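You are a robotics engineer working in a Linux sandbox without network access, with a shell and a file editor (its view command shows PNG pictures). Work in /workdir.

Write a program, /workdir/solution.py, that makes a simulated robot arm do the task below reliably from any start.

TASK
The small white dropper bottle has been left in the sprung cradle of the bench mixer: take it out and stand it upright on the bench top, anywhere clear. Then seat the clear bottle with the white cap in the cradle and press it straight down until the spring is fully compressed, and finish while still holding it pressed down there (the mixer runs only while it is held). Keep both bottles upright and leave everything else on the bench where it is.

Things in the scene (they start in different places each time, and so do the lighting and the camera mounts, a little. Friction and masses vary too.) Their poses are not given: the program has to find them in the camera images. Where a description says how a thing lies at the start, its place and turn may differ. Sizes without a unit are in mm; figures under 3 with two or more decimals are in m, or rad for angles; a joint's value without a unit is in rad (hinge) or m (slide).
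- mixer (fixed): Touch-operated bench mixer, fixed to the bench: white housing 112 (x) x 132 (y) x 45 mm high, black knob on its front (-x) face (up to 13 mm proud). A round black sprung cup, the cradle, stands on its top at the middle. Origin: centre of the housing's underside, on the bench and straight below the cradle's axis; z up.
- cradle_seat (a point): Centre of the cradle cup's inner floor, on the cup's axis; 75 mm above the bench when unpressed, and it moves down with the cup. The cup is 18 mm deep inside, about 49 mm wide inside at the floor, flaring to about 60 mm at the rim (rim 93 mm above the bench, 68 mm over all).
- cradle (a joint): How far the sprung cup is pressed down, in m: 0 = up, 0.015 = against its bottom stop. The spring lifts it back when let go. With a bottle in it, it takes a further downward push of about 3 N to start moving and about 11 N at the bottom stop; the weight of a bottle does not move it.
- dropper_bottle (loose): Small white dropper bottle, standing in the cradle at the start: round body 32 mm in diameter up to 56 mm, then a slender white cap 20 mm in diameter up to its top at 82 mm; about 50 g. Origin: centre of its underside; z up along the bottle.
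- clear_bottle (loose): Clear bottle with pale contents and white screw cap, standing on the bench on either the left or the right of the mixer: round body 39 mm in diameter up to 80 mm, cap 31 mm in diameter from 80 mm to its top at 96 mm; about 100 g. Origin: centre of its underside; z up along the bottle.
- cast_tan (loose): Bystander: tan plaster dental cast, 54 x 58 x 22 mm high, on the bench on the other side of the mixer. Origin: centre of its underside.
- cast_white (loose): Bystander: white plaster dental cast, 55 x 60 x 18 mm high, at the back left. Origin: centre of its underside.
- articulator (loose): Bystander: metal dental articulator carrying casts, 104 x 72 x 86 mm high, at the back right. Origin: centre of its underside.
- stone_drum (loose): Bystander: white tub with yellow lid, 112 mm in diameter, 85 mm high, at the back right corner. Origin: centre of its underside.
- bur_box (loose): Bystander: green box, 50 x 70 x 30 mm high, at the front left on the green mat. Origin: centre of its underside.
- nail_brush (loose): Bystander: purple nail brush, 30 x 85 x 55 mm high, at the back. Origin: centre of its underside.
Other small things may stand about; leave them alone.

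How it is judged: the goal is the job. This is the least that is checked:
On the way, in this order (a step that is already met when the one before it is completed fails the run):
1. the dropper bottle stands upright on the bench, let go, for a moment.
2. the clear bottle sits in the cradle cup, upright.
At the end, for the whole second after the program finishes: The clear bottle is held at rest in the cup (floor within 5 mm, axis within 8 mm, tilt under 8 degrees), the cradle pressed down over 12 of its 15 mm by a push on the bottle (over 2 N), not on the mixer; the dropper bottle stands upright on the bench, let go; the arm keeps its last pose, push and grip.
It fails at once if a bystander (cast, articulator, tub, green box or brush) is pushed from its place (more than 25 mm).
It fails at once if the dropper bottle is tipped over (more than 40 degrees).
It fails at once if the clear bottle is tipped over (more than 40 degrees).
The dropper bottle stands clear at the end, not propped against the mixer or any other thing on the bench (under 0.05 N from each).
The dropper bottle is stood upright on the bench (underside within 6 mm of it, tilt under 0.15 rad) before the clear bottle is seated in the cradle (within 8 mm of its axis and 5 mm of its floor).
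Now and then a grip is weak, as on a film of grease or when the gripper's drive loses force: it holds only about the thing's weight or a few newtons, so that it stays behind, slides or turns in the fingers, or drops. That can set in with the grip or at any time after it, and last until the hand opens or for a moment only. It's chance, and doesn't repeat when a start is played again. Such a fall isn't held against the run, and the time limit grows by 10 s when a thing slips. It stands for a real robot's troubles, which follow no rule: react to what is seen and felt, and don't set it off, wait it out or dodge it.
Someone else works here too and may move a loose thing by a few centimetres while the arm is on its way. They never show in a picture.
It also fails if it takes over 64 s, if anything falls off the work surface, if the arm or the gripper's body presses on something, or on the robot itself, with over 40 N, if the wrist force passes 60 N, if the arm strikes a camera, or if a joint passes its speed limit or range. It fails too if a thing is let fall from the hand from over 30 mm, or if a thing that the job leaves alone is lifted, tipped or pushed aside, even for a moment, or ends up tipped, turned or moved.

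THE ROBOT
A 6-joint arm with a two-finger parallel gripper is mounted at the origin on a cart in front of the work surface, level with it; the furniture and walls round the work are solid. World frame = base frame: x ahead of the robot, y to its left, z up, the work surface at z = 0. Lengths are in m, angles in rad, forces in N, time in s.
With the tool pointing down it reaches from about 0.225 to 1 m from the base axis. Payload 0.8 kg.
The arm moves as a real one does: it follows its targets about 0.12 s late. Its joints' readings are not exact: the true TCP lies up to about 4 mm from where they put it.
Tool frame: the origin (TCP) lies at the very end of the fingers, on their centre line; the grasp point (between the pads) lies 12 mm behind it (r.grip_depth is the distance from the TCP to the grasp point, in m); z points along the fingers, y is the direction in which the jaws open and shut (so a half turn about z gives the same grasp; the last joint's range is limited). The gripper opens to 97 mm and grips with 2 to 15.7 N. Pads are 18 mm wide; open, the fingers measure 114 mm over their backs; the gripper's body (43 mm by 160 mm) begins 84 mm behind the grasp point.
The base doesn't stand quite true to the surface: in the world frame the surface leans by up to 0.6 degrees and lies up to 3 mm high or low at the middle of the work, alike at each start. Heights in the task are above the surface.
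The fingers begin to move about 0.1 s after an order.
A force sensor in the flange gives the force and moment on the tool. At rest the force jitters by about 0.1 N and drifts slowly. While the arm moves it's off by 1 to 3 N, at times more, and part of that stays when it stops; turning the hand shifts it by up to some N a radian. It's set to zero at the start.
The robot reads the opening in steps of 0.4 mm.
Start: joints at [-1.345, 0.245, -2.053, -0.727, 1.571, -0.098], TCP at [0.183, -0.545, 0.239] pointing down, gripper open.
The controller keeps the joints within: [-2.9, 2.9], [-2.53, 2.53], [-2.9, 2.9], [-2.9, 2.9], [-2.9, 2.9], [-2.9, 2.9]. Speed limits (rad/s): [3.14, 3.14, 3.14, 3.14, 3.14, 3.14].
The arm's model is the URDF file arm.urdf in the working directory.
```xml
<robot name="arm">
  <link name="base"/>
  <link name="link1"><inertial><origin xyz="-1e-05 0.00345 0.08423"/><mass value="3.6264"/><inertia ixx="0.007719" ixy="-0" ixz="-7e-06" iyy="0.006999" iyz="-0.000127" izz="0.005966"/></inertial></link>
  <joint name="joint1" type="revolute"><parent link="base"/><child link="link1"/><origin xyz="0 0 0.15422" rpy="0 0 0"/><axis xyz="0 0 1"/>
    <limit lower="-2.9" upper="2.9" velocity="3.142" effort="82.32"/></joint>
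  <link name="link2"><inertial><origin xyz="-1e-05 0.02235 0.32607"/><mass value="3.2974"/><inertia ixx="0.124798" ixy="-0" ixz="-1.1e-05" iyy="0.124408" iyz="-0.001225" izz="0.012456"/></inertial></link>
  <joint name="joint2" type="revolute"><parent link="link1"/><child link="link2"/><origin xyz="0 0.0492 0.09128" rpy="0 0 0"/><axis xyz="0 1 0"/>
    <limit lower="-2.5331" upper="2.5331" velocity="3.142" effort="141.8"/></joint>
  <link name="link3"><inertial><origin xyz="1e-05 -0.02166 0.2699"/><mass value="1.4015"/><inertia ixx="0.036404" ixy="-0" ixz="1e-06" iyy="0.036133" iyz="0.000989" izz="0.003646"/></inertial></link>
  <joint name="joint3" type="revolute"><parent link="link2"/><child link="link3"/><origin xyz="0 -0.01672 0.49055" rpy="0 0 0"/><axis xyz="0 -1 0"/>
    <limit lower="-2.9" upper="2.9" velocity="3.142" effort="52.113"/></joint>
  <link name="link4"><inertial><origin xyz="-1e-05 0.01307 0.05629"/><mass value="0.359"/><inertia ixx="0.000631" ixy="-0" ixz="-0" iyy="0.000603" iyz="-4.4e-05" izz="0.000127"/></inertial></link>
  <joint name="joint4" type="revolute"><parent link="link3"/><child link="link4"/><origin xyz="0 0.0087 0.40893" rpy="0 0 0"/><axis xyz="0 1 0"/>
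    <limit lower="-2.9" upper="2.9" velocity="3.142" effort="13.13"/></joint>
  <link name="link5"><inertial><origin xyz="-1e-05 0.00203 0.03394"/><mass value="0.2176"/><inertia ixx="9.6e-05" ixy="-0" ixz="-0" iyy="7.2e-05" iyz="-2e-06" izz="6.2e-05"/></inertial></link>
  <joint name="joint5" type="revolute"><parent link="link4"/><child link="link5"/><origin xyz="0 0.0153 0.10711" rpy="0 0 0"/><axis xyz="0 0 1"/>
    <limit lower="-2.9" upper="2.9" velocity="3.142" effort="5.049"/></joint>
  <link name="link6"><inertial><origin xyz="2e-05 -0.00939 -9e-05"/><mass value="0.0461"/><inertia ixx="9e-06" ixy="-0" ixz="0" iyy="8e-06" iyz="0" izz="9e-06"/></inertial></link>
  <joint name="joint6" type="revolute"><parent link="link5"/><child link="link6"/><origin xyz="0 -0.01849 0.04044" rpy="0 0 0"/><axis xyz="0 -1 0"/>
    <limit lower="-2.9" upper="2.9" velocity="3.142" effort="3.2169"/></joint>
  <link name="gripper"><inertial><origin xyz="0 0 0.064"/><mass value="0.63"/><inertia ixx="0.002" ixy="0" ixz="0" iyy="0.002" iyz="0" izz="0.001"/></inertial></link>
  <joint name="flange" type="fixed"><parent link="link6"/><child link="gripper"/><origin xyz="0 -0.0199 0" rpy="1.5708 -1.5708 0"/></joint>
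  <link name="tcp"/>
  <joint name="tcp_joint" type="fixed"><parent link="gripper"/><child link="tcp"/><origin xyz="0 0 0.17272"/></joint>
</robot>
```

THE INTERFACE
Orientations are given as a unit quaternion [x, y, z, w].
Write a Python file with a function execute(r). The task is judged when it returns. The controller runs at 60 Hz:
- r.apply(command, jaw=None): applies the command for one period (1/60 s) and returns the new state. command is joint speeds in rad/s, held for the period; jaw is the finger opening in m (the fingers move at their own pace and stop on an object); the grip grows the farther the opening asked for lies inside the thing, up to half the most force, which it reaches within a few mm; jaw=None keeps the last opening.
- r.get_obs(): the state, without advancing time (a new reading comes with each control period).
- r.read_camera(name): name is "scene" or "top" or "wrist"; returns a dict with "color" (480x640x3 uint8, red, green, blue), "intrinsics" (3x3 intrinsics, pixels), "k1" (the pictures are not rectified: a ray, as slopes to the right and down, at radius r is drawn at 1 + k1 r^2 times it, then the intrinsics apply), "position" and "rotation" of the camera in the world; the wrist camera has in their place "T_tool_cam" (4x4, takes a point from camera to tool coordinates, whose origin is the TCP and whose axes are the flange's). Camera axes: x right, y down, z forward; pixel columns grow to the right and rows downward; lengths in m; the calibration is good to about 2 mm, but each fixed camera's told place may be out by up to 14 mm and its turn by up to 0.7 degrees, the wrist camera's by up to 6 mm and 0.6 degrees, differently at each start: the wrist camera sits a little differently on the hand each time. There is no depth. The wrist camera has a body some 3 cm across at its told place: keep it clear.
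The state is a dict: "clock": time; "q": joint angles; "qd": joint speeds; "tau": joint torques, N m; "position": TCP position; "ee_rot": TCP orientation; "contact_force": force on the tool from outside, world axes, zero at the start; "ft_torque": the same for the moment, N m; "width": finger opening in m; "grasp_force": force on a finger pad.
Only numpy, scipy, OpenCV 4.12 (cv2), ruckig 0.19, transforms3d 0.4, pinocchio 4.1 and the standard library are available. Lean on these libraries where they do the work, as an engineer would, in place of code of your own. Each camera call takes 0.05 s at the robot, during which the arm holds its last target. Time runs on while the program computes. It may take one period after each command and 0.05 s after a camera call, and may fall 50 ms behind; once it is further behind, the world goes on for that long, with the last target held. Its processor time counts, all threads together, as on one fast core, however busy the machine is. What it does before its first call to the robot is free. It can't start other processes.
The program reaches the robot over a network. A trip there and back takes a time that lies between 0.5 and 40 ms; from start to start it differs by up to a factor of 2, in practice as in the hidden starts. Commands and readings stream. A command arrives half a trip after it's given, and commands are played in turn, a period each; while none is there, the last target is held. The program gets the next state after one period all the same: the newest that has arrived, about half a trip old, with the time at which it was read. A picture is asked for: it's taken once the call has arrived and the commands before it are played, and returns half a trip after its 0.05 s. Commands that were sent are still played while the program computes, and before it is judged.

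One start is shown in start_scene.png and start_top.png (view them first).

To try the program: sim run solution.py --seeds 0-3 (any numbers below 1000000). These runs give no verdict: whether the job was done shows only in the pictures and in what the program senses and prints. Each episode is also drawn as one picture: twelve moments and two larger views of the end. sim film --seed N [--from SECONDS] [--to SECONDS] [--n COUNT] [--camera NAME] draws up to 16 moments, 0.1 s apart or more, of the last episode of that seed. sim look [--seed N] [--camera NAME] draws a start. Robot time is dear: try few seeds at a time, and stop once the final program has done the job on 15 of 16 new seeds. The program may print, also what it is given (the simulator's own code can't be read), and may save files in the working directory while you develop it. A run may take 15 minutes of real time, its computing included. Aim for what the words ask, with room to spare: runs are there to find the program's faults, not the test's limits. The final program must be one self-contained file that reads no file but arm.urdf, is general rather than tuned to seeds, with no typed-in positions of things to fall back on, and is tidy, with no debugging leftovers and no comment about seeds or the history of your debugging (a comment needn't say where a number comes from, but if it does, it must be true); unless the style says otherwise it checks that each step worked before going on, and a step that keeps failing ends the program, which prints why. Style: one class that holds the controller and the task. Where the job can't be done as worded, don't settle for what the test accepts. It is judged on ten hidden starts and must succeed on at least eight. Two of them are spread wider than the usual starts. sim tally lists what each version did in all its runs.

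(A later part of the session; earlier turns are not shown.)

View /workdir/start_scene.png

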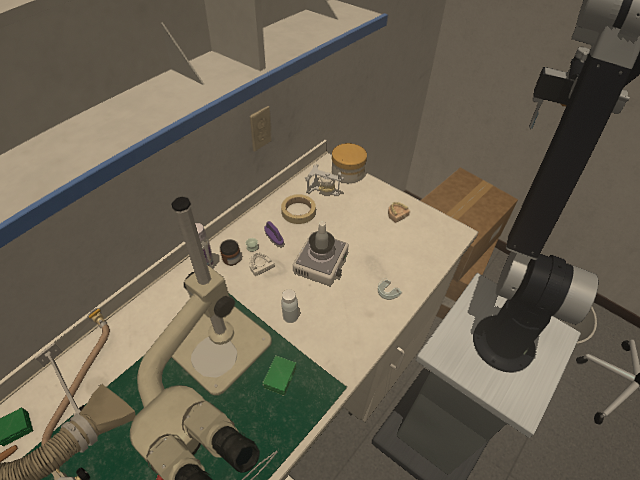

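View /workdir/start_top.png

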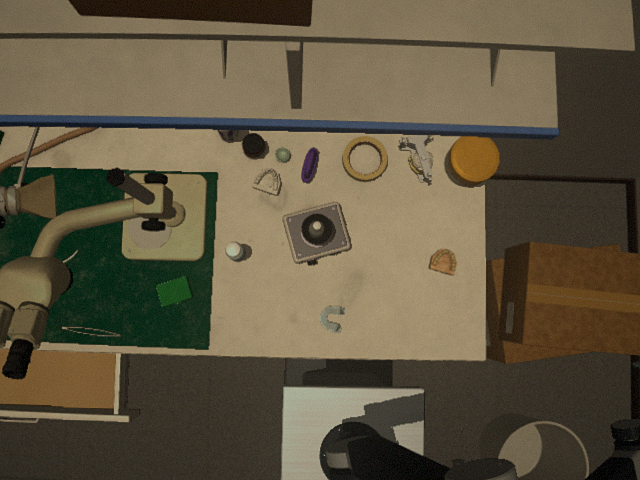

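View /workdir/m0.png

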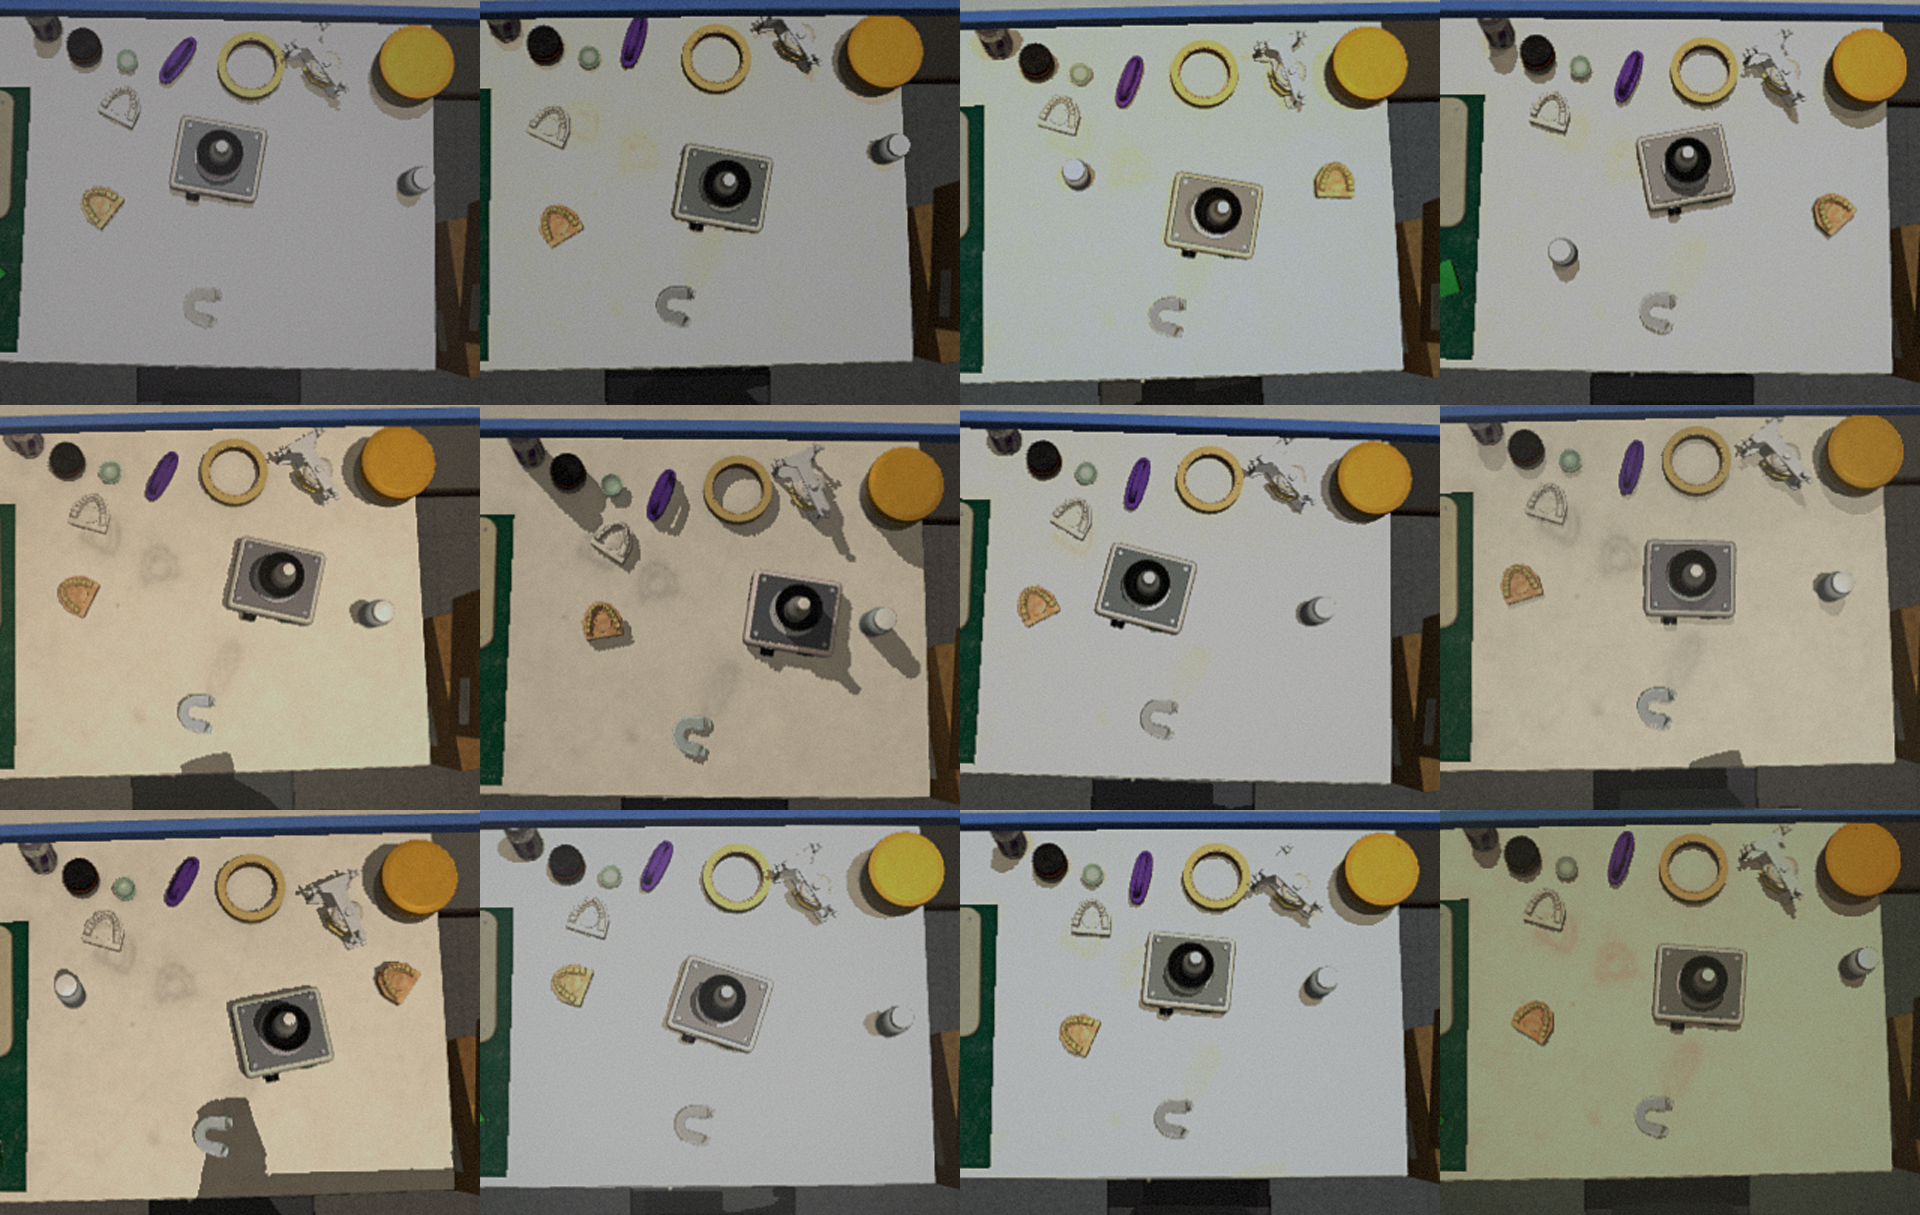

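```bash
cd /workdir; cat > fing.py <<'E'
import pickle,cv2,numpy as np
from scipy.spatial.transform import Rotation as R
from scipy.optimize import least_squares
np.set_printoptions(precision=2,suppress=True)
# back-project hand-measured corners using translation-only calibration
P={'s0':dict(lt=(211.3,297.7),lb=(214.3,338.3),rt=(466,296),rb=(462.7,336),
  pts={'r_fin_in':(410+187/3,270+68/3),'r_fin_out':(410+226/3,270+68/3),'r_out_far':(410+480/3,270+302/3),'r_pad_end_b':(410+328/3,270+442/3),'r_pad_end_t':(410+352/3,270+280/3)}),
   's4':dict(lt=(110+301/3,250+92/3),lb=(110+310/3,250+213/3),rt=(410+142/3,250+87/3),rb=(410+134/3,250+202/3),
  pts={'r_fin_in':(410+164/3,250+79/3),'r_fin_out':(410+200/3,250+79/3),'r_out_far':(410+480/3,250+330/3),'r_pad_end_b':(410+288/3,250+421/3),'r_pad_end_t':(410+307/3,250+260/3)})}
for s,p in P.items():
    S=pickle.load(open(f'd/p1_{s}.pkl','rb'))[0];c=S[6][1];w=S[6][2]['width']/2;K=c['intrinsics'];T=c['T_tool_cam']
    und=lambda uv:cv2.undistortPoints(np.array(uv,float).reshape(-1,1,2)-.33,K,np.array([c['k1'],0,0,0]))[:,0]
    obs=und([p[k] for k in('lt','lb','rt','rb')])
    def cam(x):return R.from_rotvec([0,0,x[3]]).as_matrix()@T[:3,:3],T[:3,3]+x[:3]
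    def f(x):
        Rm,t=cam(x);X=np.array([[x[4],-w,0],[-x[4],-w,0],[x[4],w,0],[-x[4],w,0]]);X[:,1]*=1
        Y=(X-t)@Rm;return ((Y[:,:2]/Y[:,2:]-obs)*424).ravel()
    r=least_squares(f,[0,0,0,0,.009]);print(s,r.x*1000,r.fun)
    Rm,t=cam(r.x)
    for k,uv in p['pts'].items():
        d=Rm@np.r_[und([uv])[0],1]
        X=t+d*((w-t[1])/d[1]) if 'pad' in k else t+d*((.0095-t[0])/d[0])
        print('  ',k,(X-[0,w,0])*1000)
E
python fing.py
```

```text
s0 [ 3.98 -0.75  4.04  9.14  8.38] [-0.17  0.15  0.18 -0.18  0.08 -0.13 -0.09  0.16]
   r_fin_in [9.5  2.43 0.37]
   r_fin_out [9.5  7.36 0.2 ]
   r_out_far [  9.5    9.38 -54.37]
   r_pad_end_b [ -7.41   0.   -50.15]
   r_pad_end_t [  9.49   0.   -50.31]
s4 [-0.59  1.13 -2.34 12.56  8.33] [-0.17  0.52  0.18 -0.55  0.13 -0.49 -0.13  0.53]
   r_fin_in [ 9.5   2.46 -0.89]
   r_fin_out [ 9.5   7.1  -1.09]
   r_out_far [  9.5    8.72 -63.58]
   r_pad_end_b [ -7.81   0.   -50.14]
   r_pad_end_t [  9.13   0.   -50.02]
```

```bash
cd /workdir; cat > solution.py <<'E'
"""Swap the bottles in the bench mixer's cradle and hold the clear one pressed down."""
from types import SimpleNamespace

import cv2
import numpy as np
import pinocchio as pin
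from ruckig import InputParameter, OutputParameter, Result, Ruckig, Synchronization
from scipy.optimize import least_squares
from scipy.spatial.transform import Rotation

DT = 1 / 60
UP = np.array([0.0, 0.0, 1.0])
SEAT_Z, RIM_Z, CUP_RADIUS, STROKE = 0.075, 0.093, 0.034, 0.015

CUP = SimpleNamespace(name="cradle", edges=[("ring", RIM_Z, RIM_Z, 0.0338, -1, 48)])
DROPPER = SimpleNamespace(
    name="dropper bottle", width=0.032, height=0.082,
    edges=[("ring", 0.082, 0.082, 0.009, 1, 32)])
CLEAR = SimpleNamespace(
    name="clear bottle", width=0.039, height=0.096,
    edges=[("ring", 0.096, 0.096, 0.0153, 1, 28), ("near", 0.001, 0.001, 0.0195, -1, 10),
           ("side", 0.005, 0.066, 0.0195, -1, 16)])


class MixerJob:
    def __init__(self, robot):
        self.robot = robot
        self.mount_error = np.zeros(6)

    def view_of(self, shot, tool):
        grey = shot["color"].astype(np.float32).mean(axis=2)
        view = SimpleNamespace(color=shot["color"], K=shot["intrinsics"], k1=shot["k1"], tool=tool,
                               image=cv2.GaussianBlur(np.log(grey + 15), (0, 0), 0.7))
        if "T_tool_cam" in shot:
            view.mount = shot["T_tool_cam"]
            self.place_wrist_camera(view, self.mount_error)
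        else:
            view.R, view.eye = Rotation.from_quat(shot["rotation"]).as_matrix(), shot["position"]
        return view

    @staticmethod
    def place_wrist_camera(view, error):
        view.R = view.tool.rotation @ view.mount[:3, :3] @ pin.exp3(error[3:])
        view.eye = view.tool.act(view.mount[:3, 3] + error[:3])

    @staticmethod
    def project(view, points):
        local = (points - view.eye) @ view.R
        slopes = local[..., :2] / local[..., 2:]
        slopes *= 1 + view.k1 * np.minimum((slopes ** 2).sum(axis=-1, keepdims=True), 2)
        return slopes * np.diag(view.K)[:2] + view.K[:2, 2]

    @staticmethod
    def sample(image, pixels):
        return cv2.remap(image, pixels.astype(np.float32), None, cv2.INTER_LINEAR, borderMode=cv2.BORDER_REPLICATE)

    @staticmethod
    def outline(shape, bases, axis, eye):
        rows = []
        for kind, z0, z1, radius, sign, count in shape.edges:
            for i, s in enumerate((np.arange(count) + 0.5) / count):
                turn, share = {"ring": (2 * np.pi * s, 0), "near": (0, 1.8 * s - 0.9), "side": (0, (-1) ** i)}[kind]
                rows.append((z0 + s * (z1 - z0), radius, sign, turn, share))
        z, radius, sign, turn, share = np.array(rows).T
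        bases = np.reshape(bases, (-1, 1, 3))
        toward = eye - bases
        toward -= (toward @ axis)[..., None] * axis
        distance = np.linalg.norm(toward, axis=-1, keepdims=True)
        toward /= distance
        angle = (turn + share * np.arccos(np.minimum(radius / distance[..., 0], 1)))[..., None]
        radial = np.cos(angle) * toward + np.sin(angle) * np.cross(axis, toward)
        return bases + z[:, None] * axis + radius[:, None] * radial, -sign[:, None] * radial

    def edge_pixels(self, view, points, to_bright):
        pixels = self.project(view, points)
        across = self.project(view, points + 1e-4 * to_bright) - pixels
        return pixels, across / np.linalg.norm(across, axis=-1, keepdims=True)

    def edge_score(self, view, points, to_bright, reach=1.5):
        pixels, across = self.edge_pixels(view, points, to_bright)
        step = self.sample(view.image, pixels + reach * across) - self.sample(view.image, pixels - reach * across)
        return np.tanh(step / 0.15).mean(axis=-1)

    def find_edges(self, view, points, to_bright, reach):
        pixels, across = self.edge_pixels(view, points, to_bright)
        offsets = np.arange(-reach - 0.5, reach + 0.6, 0.25)
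        level = np.exp(self.sample(view.image, pixels[:, None] + offsets[:, None] * across[:, None]))
        rise = level[:, 4:] - level[:, :-4]
        best = rise.argmax(axis=1)
        strength = rise.max(axis=1) / level.mean(axis=1)
        weight = np.clip(strength / 0.08 - 0.3, 0, 1) * (best > 0) * (best < rise.shape[1] - 1)
        near = np.abs(np.arange(rise.shape[1]) - best[:, None]) <= 6
        peak = np.maximum(rise - 0.5 * rise.max(axis=1, keepdims=True), 0) * near + 1e-9
        offset = peak @ offsets[2:-2] / peak.sum(axis=1)
        return pixels + offset[:, None] * across, across * weight[:, None]

    def fit(self, views, model, start, prior, spread):
        x = np.array(start, float)
        for reach in (5, 3, 2):
            found = [self.find_edges(view, *model(view, x), reach) for view in views]

            def misfit(p):
                errors = [((self.project(view, model(view, p)[0]) - pixels) * across).sum(axis=1)
                          for view, (pixels, across) in zip(views, found)]
                return np.concatenate(errors + [0.5 * (p - prior) / spread])
            x = least_squares(misfit, x, x_scale=0.001, loss="soft_l1", f_scale=0.5, max_nfev=8).x
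        return x

    @staticmethod
    def grid(centre, half, step):
        axes = [np.arange(-h, h + 1e-9, step) for h in half]
        return centre + np.stack(np.meshgrid(*axes, indexing="ij"), axis=-1).reshape(-1, 3)

    def search(self, view, shape, bases, axis=UP, reach=1.5):
        return np.concatenate([self.edge_score(view, *self.outline(shape, part, axis, view.eye), reach)
                               for part in np.array_split(bases, len(bases) // 1000 + 1)])

    def locate(self, view, shape, guess, radius, z_spread=0.001):
        bases = self.grid(guess, (radius, radius, 0), 0.002)
        start = bases[self.search(view, shape, bases, reach=3).argmax()]
        base = self.fit([view], lambda v, p: [a[0] for a in self.outline(shape, p, UP, v.eye)],
                        start, np.r_[start[:2], guess[2]], np.array([1, 1, z_spread]))
        return base, self.search(view, shape, base[None])[0]

    @staticmethod
    def finger_outline(width):
        lines = [((-7, 0, 0), (7, 0, 0), (0, -1, 0), 8), ((-8.5, 0, -3), (-8.5, 0, -46), (0, -1, 0), 10),
                 ((9.5, 7.3, -3), (9.5, 8.7, -46), (0, 1, 0), 10), ((9.5, 3.5, 0), (9.5, 6.2, 0), (1, 0, 0), 6)]
        points = np.vstack([np.linspace(a, b, n) for a, b, _, n in lines]) / 1000 + [0, width / 2, 0]
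        normals = np.vstack([np.tile(d, (n, 1)) for _, _, d, n in lines])
        return np.vstack([points, points * [1, -1, 1]]), np.vstack([normals, normals * [1, -1, 1]])

    def calibrate_wrist_camera(self, view, width):
        points, normals = self.finger_outline(width)
        points, normals = points @ view.tool.rotation.T + view.tool.translation, normals @ view.tool.rotation.T
        self.place_wrist_camera(view, np.zeros(6))
        shifts = self.grid(np.zeros(3), (0.009, 0.009, 0.009), 0.0015)
        scores = self.edge_score(view, points - (shifts @ view.tool.rotation.T)[:, None], normals, 3)

        def model(v, error):
            self.place_wrist_camera(v, error)
            return points, normals
        error = self.fit([view], model, np.r_[shifts[scores.argmax()], 0, 0, 0], np.zeros(6),
                         np.array([0.005] * 3 + [0.003] * 3))
        score = self.edge_score(view, *(a[None] for a in model(view, error)))[0]
        self.mount_error = error
        return score
E
cat > off.py <<'E'
import pickle,cv2,numpy as np,time,pinocchio as pin
from scipy.spatial.transform import Rotation as R
from solution import *
np.set_printoptions(precision=2,suppress=True,linewidth=150)
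def V(J,s):
    n,c,o=s;return J.view_of(c,pin.SE3(R.from_quat(o['ee_rot']).as_matrix(),o['position']))
def crop(J,v,pts,h=70,S=480):
    px=J.project(v,pts);c=px.mean(0).round();im=cv2.getRectSubPix(np.ascontiguousarray(v.color[...,::-1]),(2*h+1,2*h+1),tuple(c))
    im=cv2.convertScaleAbs(cv2.resize(im,(S,S),interpolation=cv2.INTER_CUBIC),alpha=1.5)
    for p in px:cv2.circle(im,tuple(((p-c+h+.5)*S/(2*h+1)).astype(int)),2,(0,0,255),-1)
    return im
if __name__=='__main__':
  ims=[]
  for s in('s0','s4'):
    S=pickle.load(open(f'd/p1_{s}.pkl','rb'))[0];J=MixerJob(None)
    for i in(2,3,7,8,10,11,12,6):
        v=V(J,S[i]);t=time.time();sc=J.calibrate_wrist_camera(v,S[i][2]['width']);print(s,i,J.mount_error*1000,round(sc,2),round(time.time()-t,3))
    top=V(J,S[0]);G=J.grid(np.array([.48,0,0]),(.18,.33,0),.003);g={}
    for sh in(CUP,CLEAR):
        t=time.time();sc=J.search(top,sh,G);g[sh.name]=b=G[sc.argmax()];print(sh.name,b,sc.max(),sc[np.linalg.norm(G-b,axis=1)>.03].max(),time.time()-t)
    for sh,gs,I in((CUP,g['cradle'],(6,10,3,12)),(DROPPER,g['cradle']+[0,0,.075],(6,10,3,12)),(CLEAR,g['clear bottle'],(3,6,11) if s=='s0' else (3,6,12))):
        for k,i in enumerate(I):
            v=V(J,S[i]);t=time.time();b,sc=J.locate(v,sh,gs,.04,.01);print(sh.name,i,b*1000,round(sc,2),round(time.time()-t,3))
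            if k<2:ims.append(crop(J,v,J.outline(sh,b,UP,v.eye)[0][0]))
  cv2.imwrite('m.png',np.vstack([np.hstack(ims[i:i+4]) for i in(0,4,8)]))
E
python off.py
```

View /workdir/m.png

```text
s0 2 [ 4.24 -1.38  3.53 -2.8   1.17  9.49] 0.88 0.065
s0 3 [ 4.11 -2.53  3.17 -0.54  6.68  6.56] 0.93 0.07
s0 7 [ 4.44 -2.05  4.26 -4.56  3.38  6.84] 0.99 0.057
s0 8 [ 3.59 -1.77  5.14 -1.73  1.68  5.07] 0.99 0.068
s0 10 [ 4.23 -3.18  3.21 -1.18 10.38  5.74] 0.82 0.073
s0 11 [ 5.33 -3.64  4.2  -9.98 12.94  5.46] 0.91 0.053
s0 12 [ 5.01 -2.41  2.1  -3.96  8.33  9.31] 0.66 0.069
s0 6 [ 3.89 -2.78  3.19  0.7   8.15  6.52] 1.0 0.065
cradle [ 0.5  -0.07  0.  ] 0.99994177 0.643666 0.41940832138061523
clear bottle [0.52 0.18 0.  ] 0.8260032 0.7055192 0.5901749134063721
cradle 6 [491.49 -66.4   -8.48] 1.0 0.052
cradle 10 [492.29 -66.34  -6.67] 0.68 0.069
cradle 3 [492.39 -65.48  -8.93] 0.98 0.037
cradle 12 [490.74 -64.74  -6.39] 0.77 0.035
dropper bottle 6 [492.55 -73.25  38.22] 1.0 0.034
dropper bottle 10 [471.63 -78.89  87.34] 0.55 0.029
dropper bottle 3 [507.62 -73.52  20.73] 1.0 0.029
dropper bottle 12 [ 464.62 -103.5    72.84] 0.34 0.03
clear bottle 3 [509.19 180.4   -0.91] 0.65 0.04
clear bottle 6 [510.1  179.75  -2.93] 0.64 0.04
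clear bottle 11 [511.82 182.27 -12.32] 0.93 0.044
s4 2 [-0.25  0.13 -2.62 -1.56  0.62  5.5 ] 0.8 0.052
s4 3 [ 0.21  0.12 -2.63 -4.46  0.93  6.64] 0.94 0.048
s4 7 [ 0.54  0.18 -2.3  -7.1   0.29  6.43] 1.0 0.047
s4 8 [-0.81  0.38 -0.86 -2.36 -0.48  6.  ] 0.99 0.046
s4 10 [  1.26  -0.02  -1.91 -11.86   1.61   6.71] 1.0 0.065
s4 11 [ 0.12 -0.46 -2.31 -4.66  3.82  6.37] 0.94 0.065
s4 12 [-0.17  0.34 -2.1  -3.09 -0.41  5.96] 0.73 0.065
s4 6 [  1.06  -0.65  -1.91 -10.78   4.97   6.23] 1.0 0.061
cradle [0.51 0.03 0.  ] 0.99999905 0.5725195 0.416074275970459
clear bottle [ 0.46 -0.19  0.  ] 0.7352856 0.58834654 0.4982278347015381
cradle 6 [523.45  24.   -10.82] 1.0 0.055
cradle 10 [525.65  21.75  -9.71] 0.92 0.054
cradle 3 [523.23  24.5   -9.95] 0.62 0.058
cradle 12 [517.21  14.27  -5.32] 0.26 0.059
dropper bottle 6 [527.37  25.17  32.07] 1.0 0.05
dropper bottle 10 [535.44  14.93  35.36] 0.98 0.049
dropper bottle 3 [498.38  20.92  99.2 ] 0.57 0.047
dropper bottle 12 [496.18  28.95  53.88] 0.35 0.043
clear bottle 3 [ 473.21 -199.61   -2.49] 0.62 0.047
clear bottle 6 [ 474.67 -202.88   -6.7 ] 0.63 0.048
clear bottle 12 [ 473.7  -202.79  -13.28] 0.9 0.044
```

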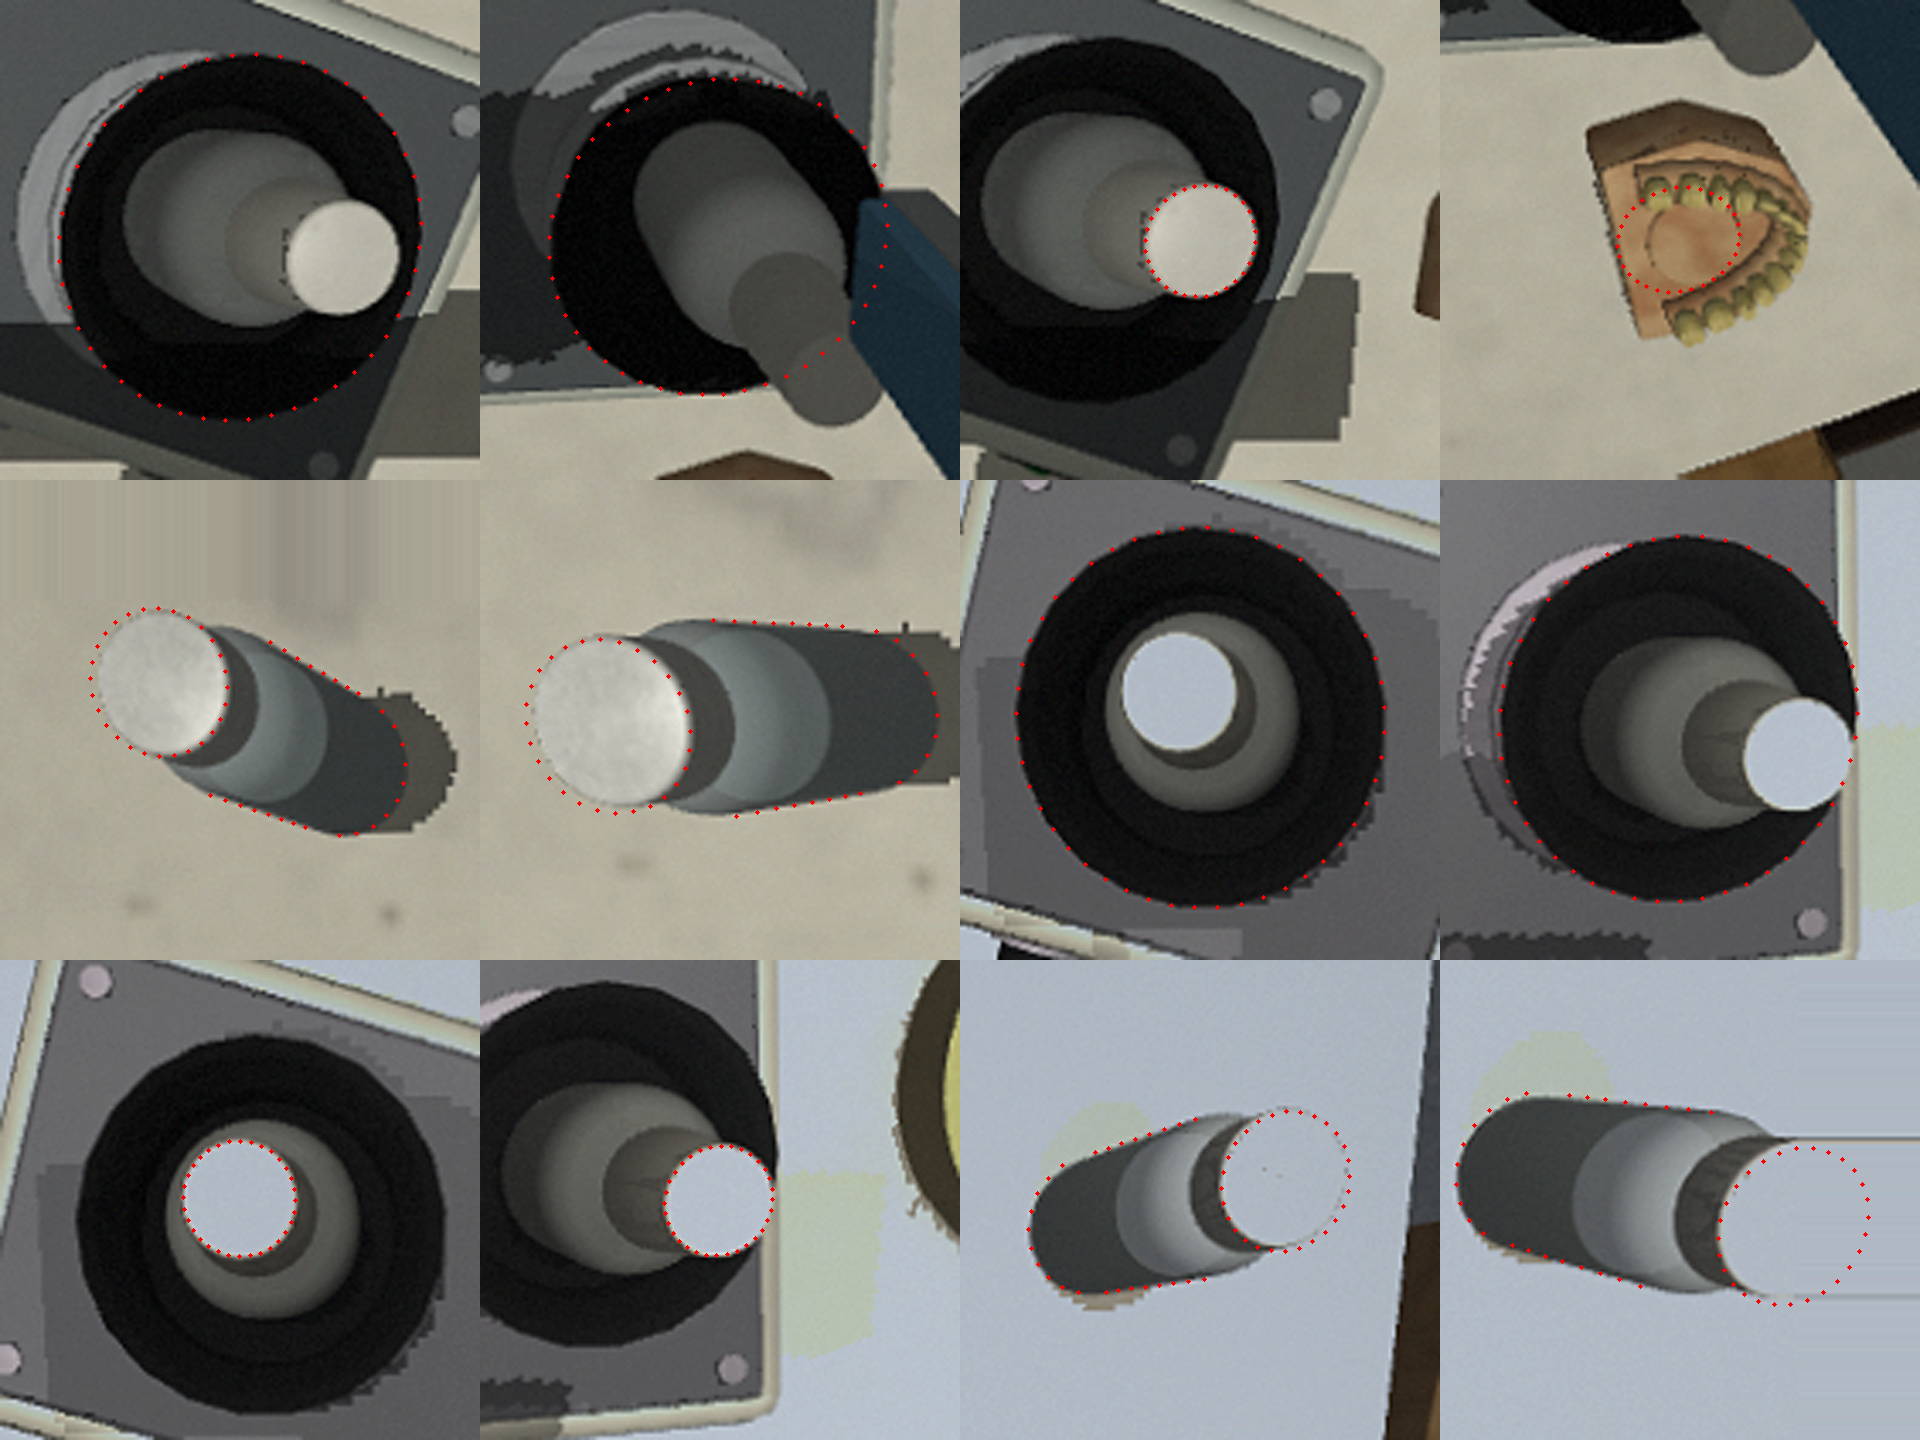

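```bash
cd /workdir; python - <<'E'
s=open('solution.py').read()
s=s.replace('''        self.mount_error = np.zeros(6)
''','''        self.mount_error = np.zeros(6)
        self.arm = pin.buildModelFromUrdf("arm.urdf")
        self.arm_data, self.tcp = self.arm.createData(), self.arm.getFrameId("tcp")
        self.planner, self.plan, self.planned = Ruckig(5, DT), InputParameter(5), OutputParameter(5)
        self.plan.synchronization = Synchronization.Phase
        if robot is None: return
        self.state = robot.get_obs()
        self.joints = np.array(self.state["q"])
        tool = self.tool()
        self.pose = np.r_[tool.translation, np.arctan2(tool.rotation[1, 0], tool.rotation[0, 0]), 0.0]
        self.plan.current_position = self.pose
        self.jaw = None

    def tool(self):
        return pin.SE3(Rotation.from_quat(self.state["ee_rot"]).as_matrix(), np.array(self.state["position"]))

    @staticmethod
    def frame(pose):
        return pin.SE3(pin.rpy.rpyToMatrix(np.pi, pose[4], pose[3]), np.array(pose[:3]))

    def tick(self):
        goal, joints = self.frame(self.pose), self.joints.copy()
        for _ in range(2):
            jacobian = pin.computeFrameJacobian(self.arm, self.arm_data, joints, self.tcp, pin.LOCAL_WORLD_ALIGNED)
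            now = pin.updateFramePlacement(self.arm, self.arm_data, self.tcp)
            error = np.r_[goal.translation - now.translation, pin.log3(goal.rotation @ now.rotation.T)]
            joints += np.linalg.solve(jacobian.T @ jacobian + 1e-6 * np.eye(6), jacobian.T @ error)
        speeds = (np.clip(joints, self.arm.lowerPositionLimit + 0.03, self.arm.upperPositionLimit - 0.03) - self.joints) / DT
        speeds /= max(1.0, np.abs(speeds).max() / 2.5)
        self.joints += speeds * DT
        self.state = self.robot.apply(speeds, self.jaw)

    def wait(self, seconds):
        for _ in range(round(seconds / DT)):
            self.tick()

    def move(self, position, turn=(0.0, 0.0), speed=0.45, accel=1.2, blend=0.0, until=None):
        plan = self.plan
        plan.target_position = np.r_[position, turn]
        plan.max_velocity = [speed] * 3 + [1.3] * 2
        plan.max_acceleration = [accel] * 3 + [4.0] * 2
        plan.max_jerk = [8 * accel] * 3 + [30.0] * 2
        while True:
            result = self.planner.update(plan, self.planned)
            self.planned.pass_to_input(plan)
            self.pose = np.array(plan.current_position)
            self.tick()
            if until and until():
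                plan.current_velocity = plan.current_acceleration = [0.0] * 5
                return True
            if result != Result.Working or np.linalg.norm(self.pose[:3] - position) < blend:
                return False

    def look(self, camera="wrist"):
        self.wait(0.3)
        shot = self.robot.read_camera(camera)
        self.tick()
        return self.view_of(shot, self.tool())
''').replace("0.082, 0.009, 1","0.082, 0.0076, 1")
open('solution.py','w').write(s)
E
cat > dev.py <<'E'
# builds a logging wrapper round solution.py:  python dev.py out.py [extra.py]
import sys
s=open('solution.py').read()
s+='''
import pickle,os,traceback
class Rec:
    def __init__(s,r): s.r=r;s.log=[];s.shots=[];s.grip_depth=r.grip_depth;s.o=None;s.job=None
    def get_obs(s): s.o=s.r.get_obs();return s.o
    def apply(s,c,j=None):
        s.o=s.r.apply(c,j);s.log.append((s.o,j,s.job.pose.copy()));return s.o
    def read_camera(s,n):
        c=s.r.read_camera(n);s.shots.append((n,c,s.o));return c
def execute(r):
    np.set_printoptions(precision=4,suppress=True,linewidth=160)
    rec=Rec(r);job=rec.job=MixerJob(rec)
    try: main(job)
    except Exception: print(traceback.format_exc())
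    key=int(abs(rec.shots[0][1]['position'][0])*1e6)
    pickle.dump((rec.shots,rec.log),open(f'd/r_{key}.pkl','wb'));print('saved',key)
'''
s+=open(sys.argv[2]).read() if len(sys.argv)>2 else 'def main(job): job.run()\n'
open(sys.argv[1],'w').write(s)
E
cat > x1.py <<'E'
def main(J):
    top=J.look('top');G=J.grid(np.array([.48,0,0]),(.15,.3,0),.003)
    cup=G[J.search(top,CUP,G).argmax()];bot=G[J.search(top,CLEAR,G).argmax()]
    J.move(cup+[-.065,0,.2]);v=J.look();print(J.calibrate_wrist_camera(v,J.state['width']),J.mount_error)
    cup,s=J.locate(v,CUP,cup,.04,.01);print(cup,s)
    d,s=J.locate(v,DROPPER,cup*[1,1,0]+[0,0,.075],.02);print(d,s)
    for y in(1.4,-1.4):
        J.move(cup*[1,1,0]+[-.065*np.cos(y),-.065*np.sin(y),.2],(y,0));print(J.locate(J.look(),CUP,cup,.02,.01))
    J.move(d+[0,0,.105]);J.look()
    J.move(d+[0,0,.028],speed=.1);J.look()
    J.jaw=0;J.wait(1.2);print(J.state['width'],J.state['grasp_force']);J.look()
    J.move(d+[0,0,.065],speed=.1);J.look()
    spot=np.array([.36,-.15,0]);J.move(spot+[0,0,.14],speed=.25);J.look()
    J.move(spot+[0,0,.042],speed=.15);J.look()
    f0=J.state['contact_force'][2]
    J.move(spot+[0,0,.01],speed=.012,until=lambda:J.state['contact_force'][2]>f0+3);print('touch',J.state['position'],J.pose);J.wait(.4);print(J.state['position'],J.state['contact_force'][2]-f0)
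    J.jaw=.09;J.wait(.7);J.look();J.move(spot+[0,0,.12],speed=.2);J.look();J.move(spot+[0,0,.18]);
    J.move(bot+[0,0,.18]);b,s=J.locate(J.look(),CLEAR,bot,.04);print(b,s)
    J.move(b+[0,0,.12]);b,s=J.locate(J.look(),CLEAR,b,.04);print(b,s)
    J.move(b+[0,0,.04],speed=.1);J.look();J.jaw=0;J.wait(1.2);print(J.state['width'],J.state['grasp_force'])
    J.move(b+[0,0,.155],speed=.2);J.look();c=cup*[1,1,0];J.move(c+[0,0,.155],speed=.25);J.look()
    J.move(c+[0,0,.126],speed=.05);J.wait(.3);f0=J.state['contact_force'][2]
    J.move(c+[0,0,.085],speed=.01,until=lambda:J.state['contact_force'][2]>f0+16);J.wait(.5);print(J.state['position'],J.state['contact_force'][2]-f0);J.look()
    J.move(J.pose[:3]+[0,0,.014],speed=.02);J.jaw=.06;J.wait(.6)
    J.move(c+[0,0,.162],speed=.1);J.look();J.jaw=0;J.wait(1);print(J.state['width'],J.state['grasp_force']);f0=J.state['contact_force'][2]
    J.move(c+[0,0,.125],speed=.01,until=lambda:J.state['contact_force'][2]>f0+25);J.wait(.6);print(J.state['position'],J.state['contact_force'][2]-f0,J.state['width']);J.look()
E
python dev.py t.py x1.py; sim run t.py --seeds 0
```

```text
seed 0: ran (44.56 s, 0.57 s of it while the program computed)
  peaks (forces smoothed over 0.04 s; joint_speed as a share of its limit): {'wrist_N': 19.01, 'joint_speed': 0.45}
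  printed:
    0.9989855 [ 0.0039 -0.0034  0.0033  0.0004  0.0118  0.006 ]
    [ 0.4916 -0.0658 -0.008 ] 0.9954481
    [ 0.4961 -0.0621  0.0736] 0.99952507
    (array([ 0.4917, -0.0664, -0.0078]), np.float32(0.998679))
    (array([ 0.4913, -0.0647, -0.0087]), np.float32(0.99851197))
    0.031407 7.850063349687844
    touch [ 0.3607 -0.1505  0.0287] [ 0.36   -0.15    0.0268 -0.      0.    ]
    [ 0.3614 -0.1509  0.0283] 11.300931727081522
    [0.4911 0.1807 0.0004] 0.3659208
    [ 0.5186  0.1818 -0.0141] 0.35827938
    0.038266 7.838150675215971
    [ 0.4928 -0.0658  0.0866] 14.891400861248993
    0.029963 7.849594404688105
    [ 0.4992 -0.0673  0.1311] 16.840260143371808 0.030685
    saved 351638
seed 0 drawn, picture: /workdir/pics/film_4_0.png
1 run
```

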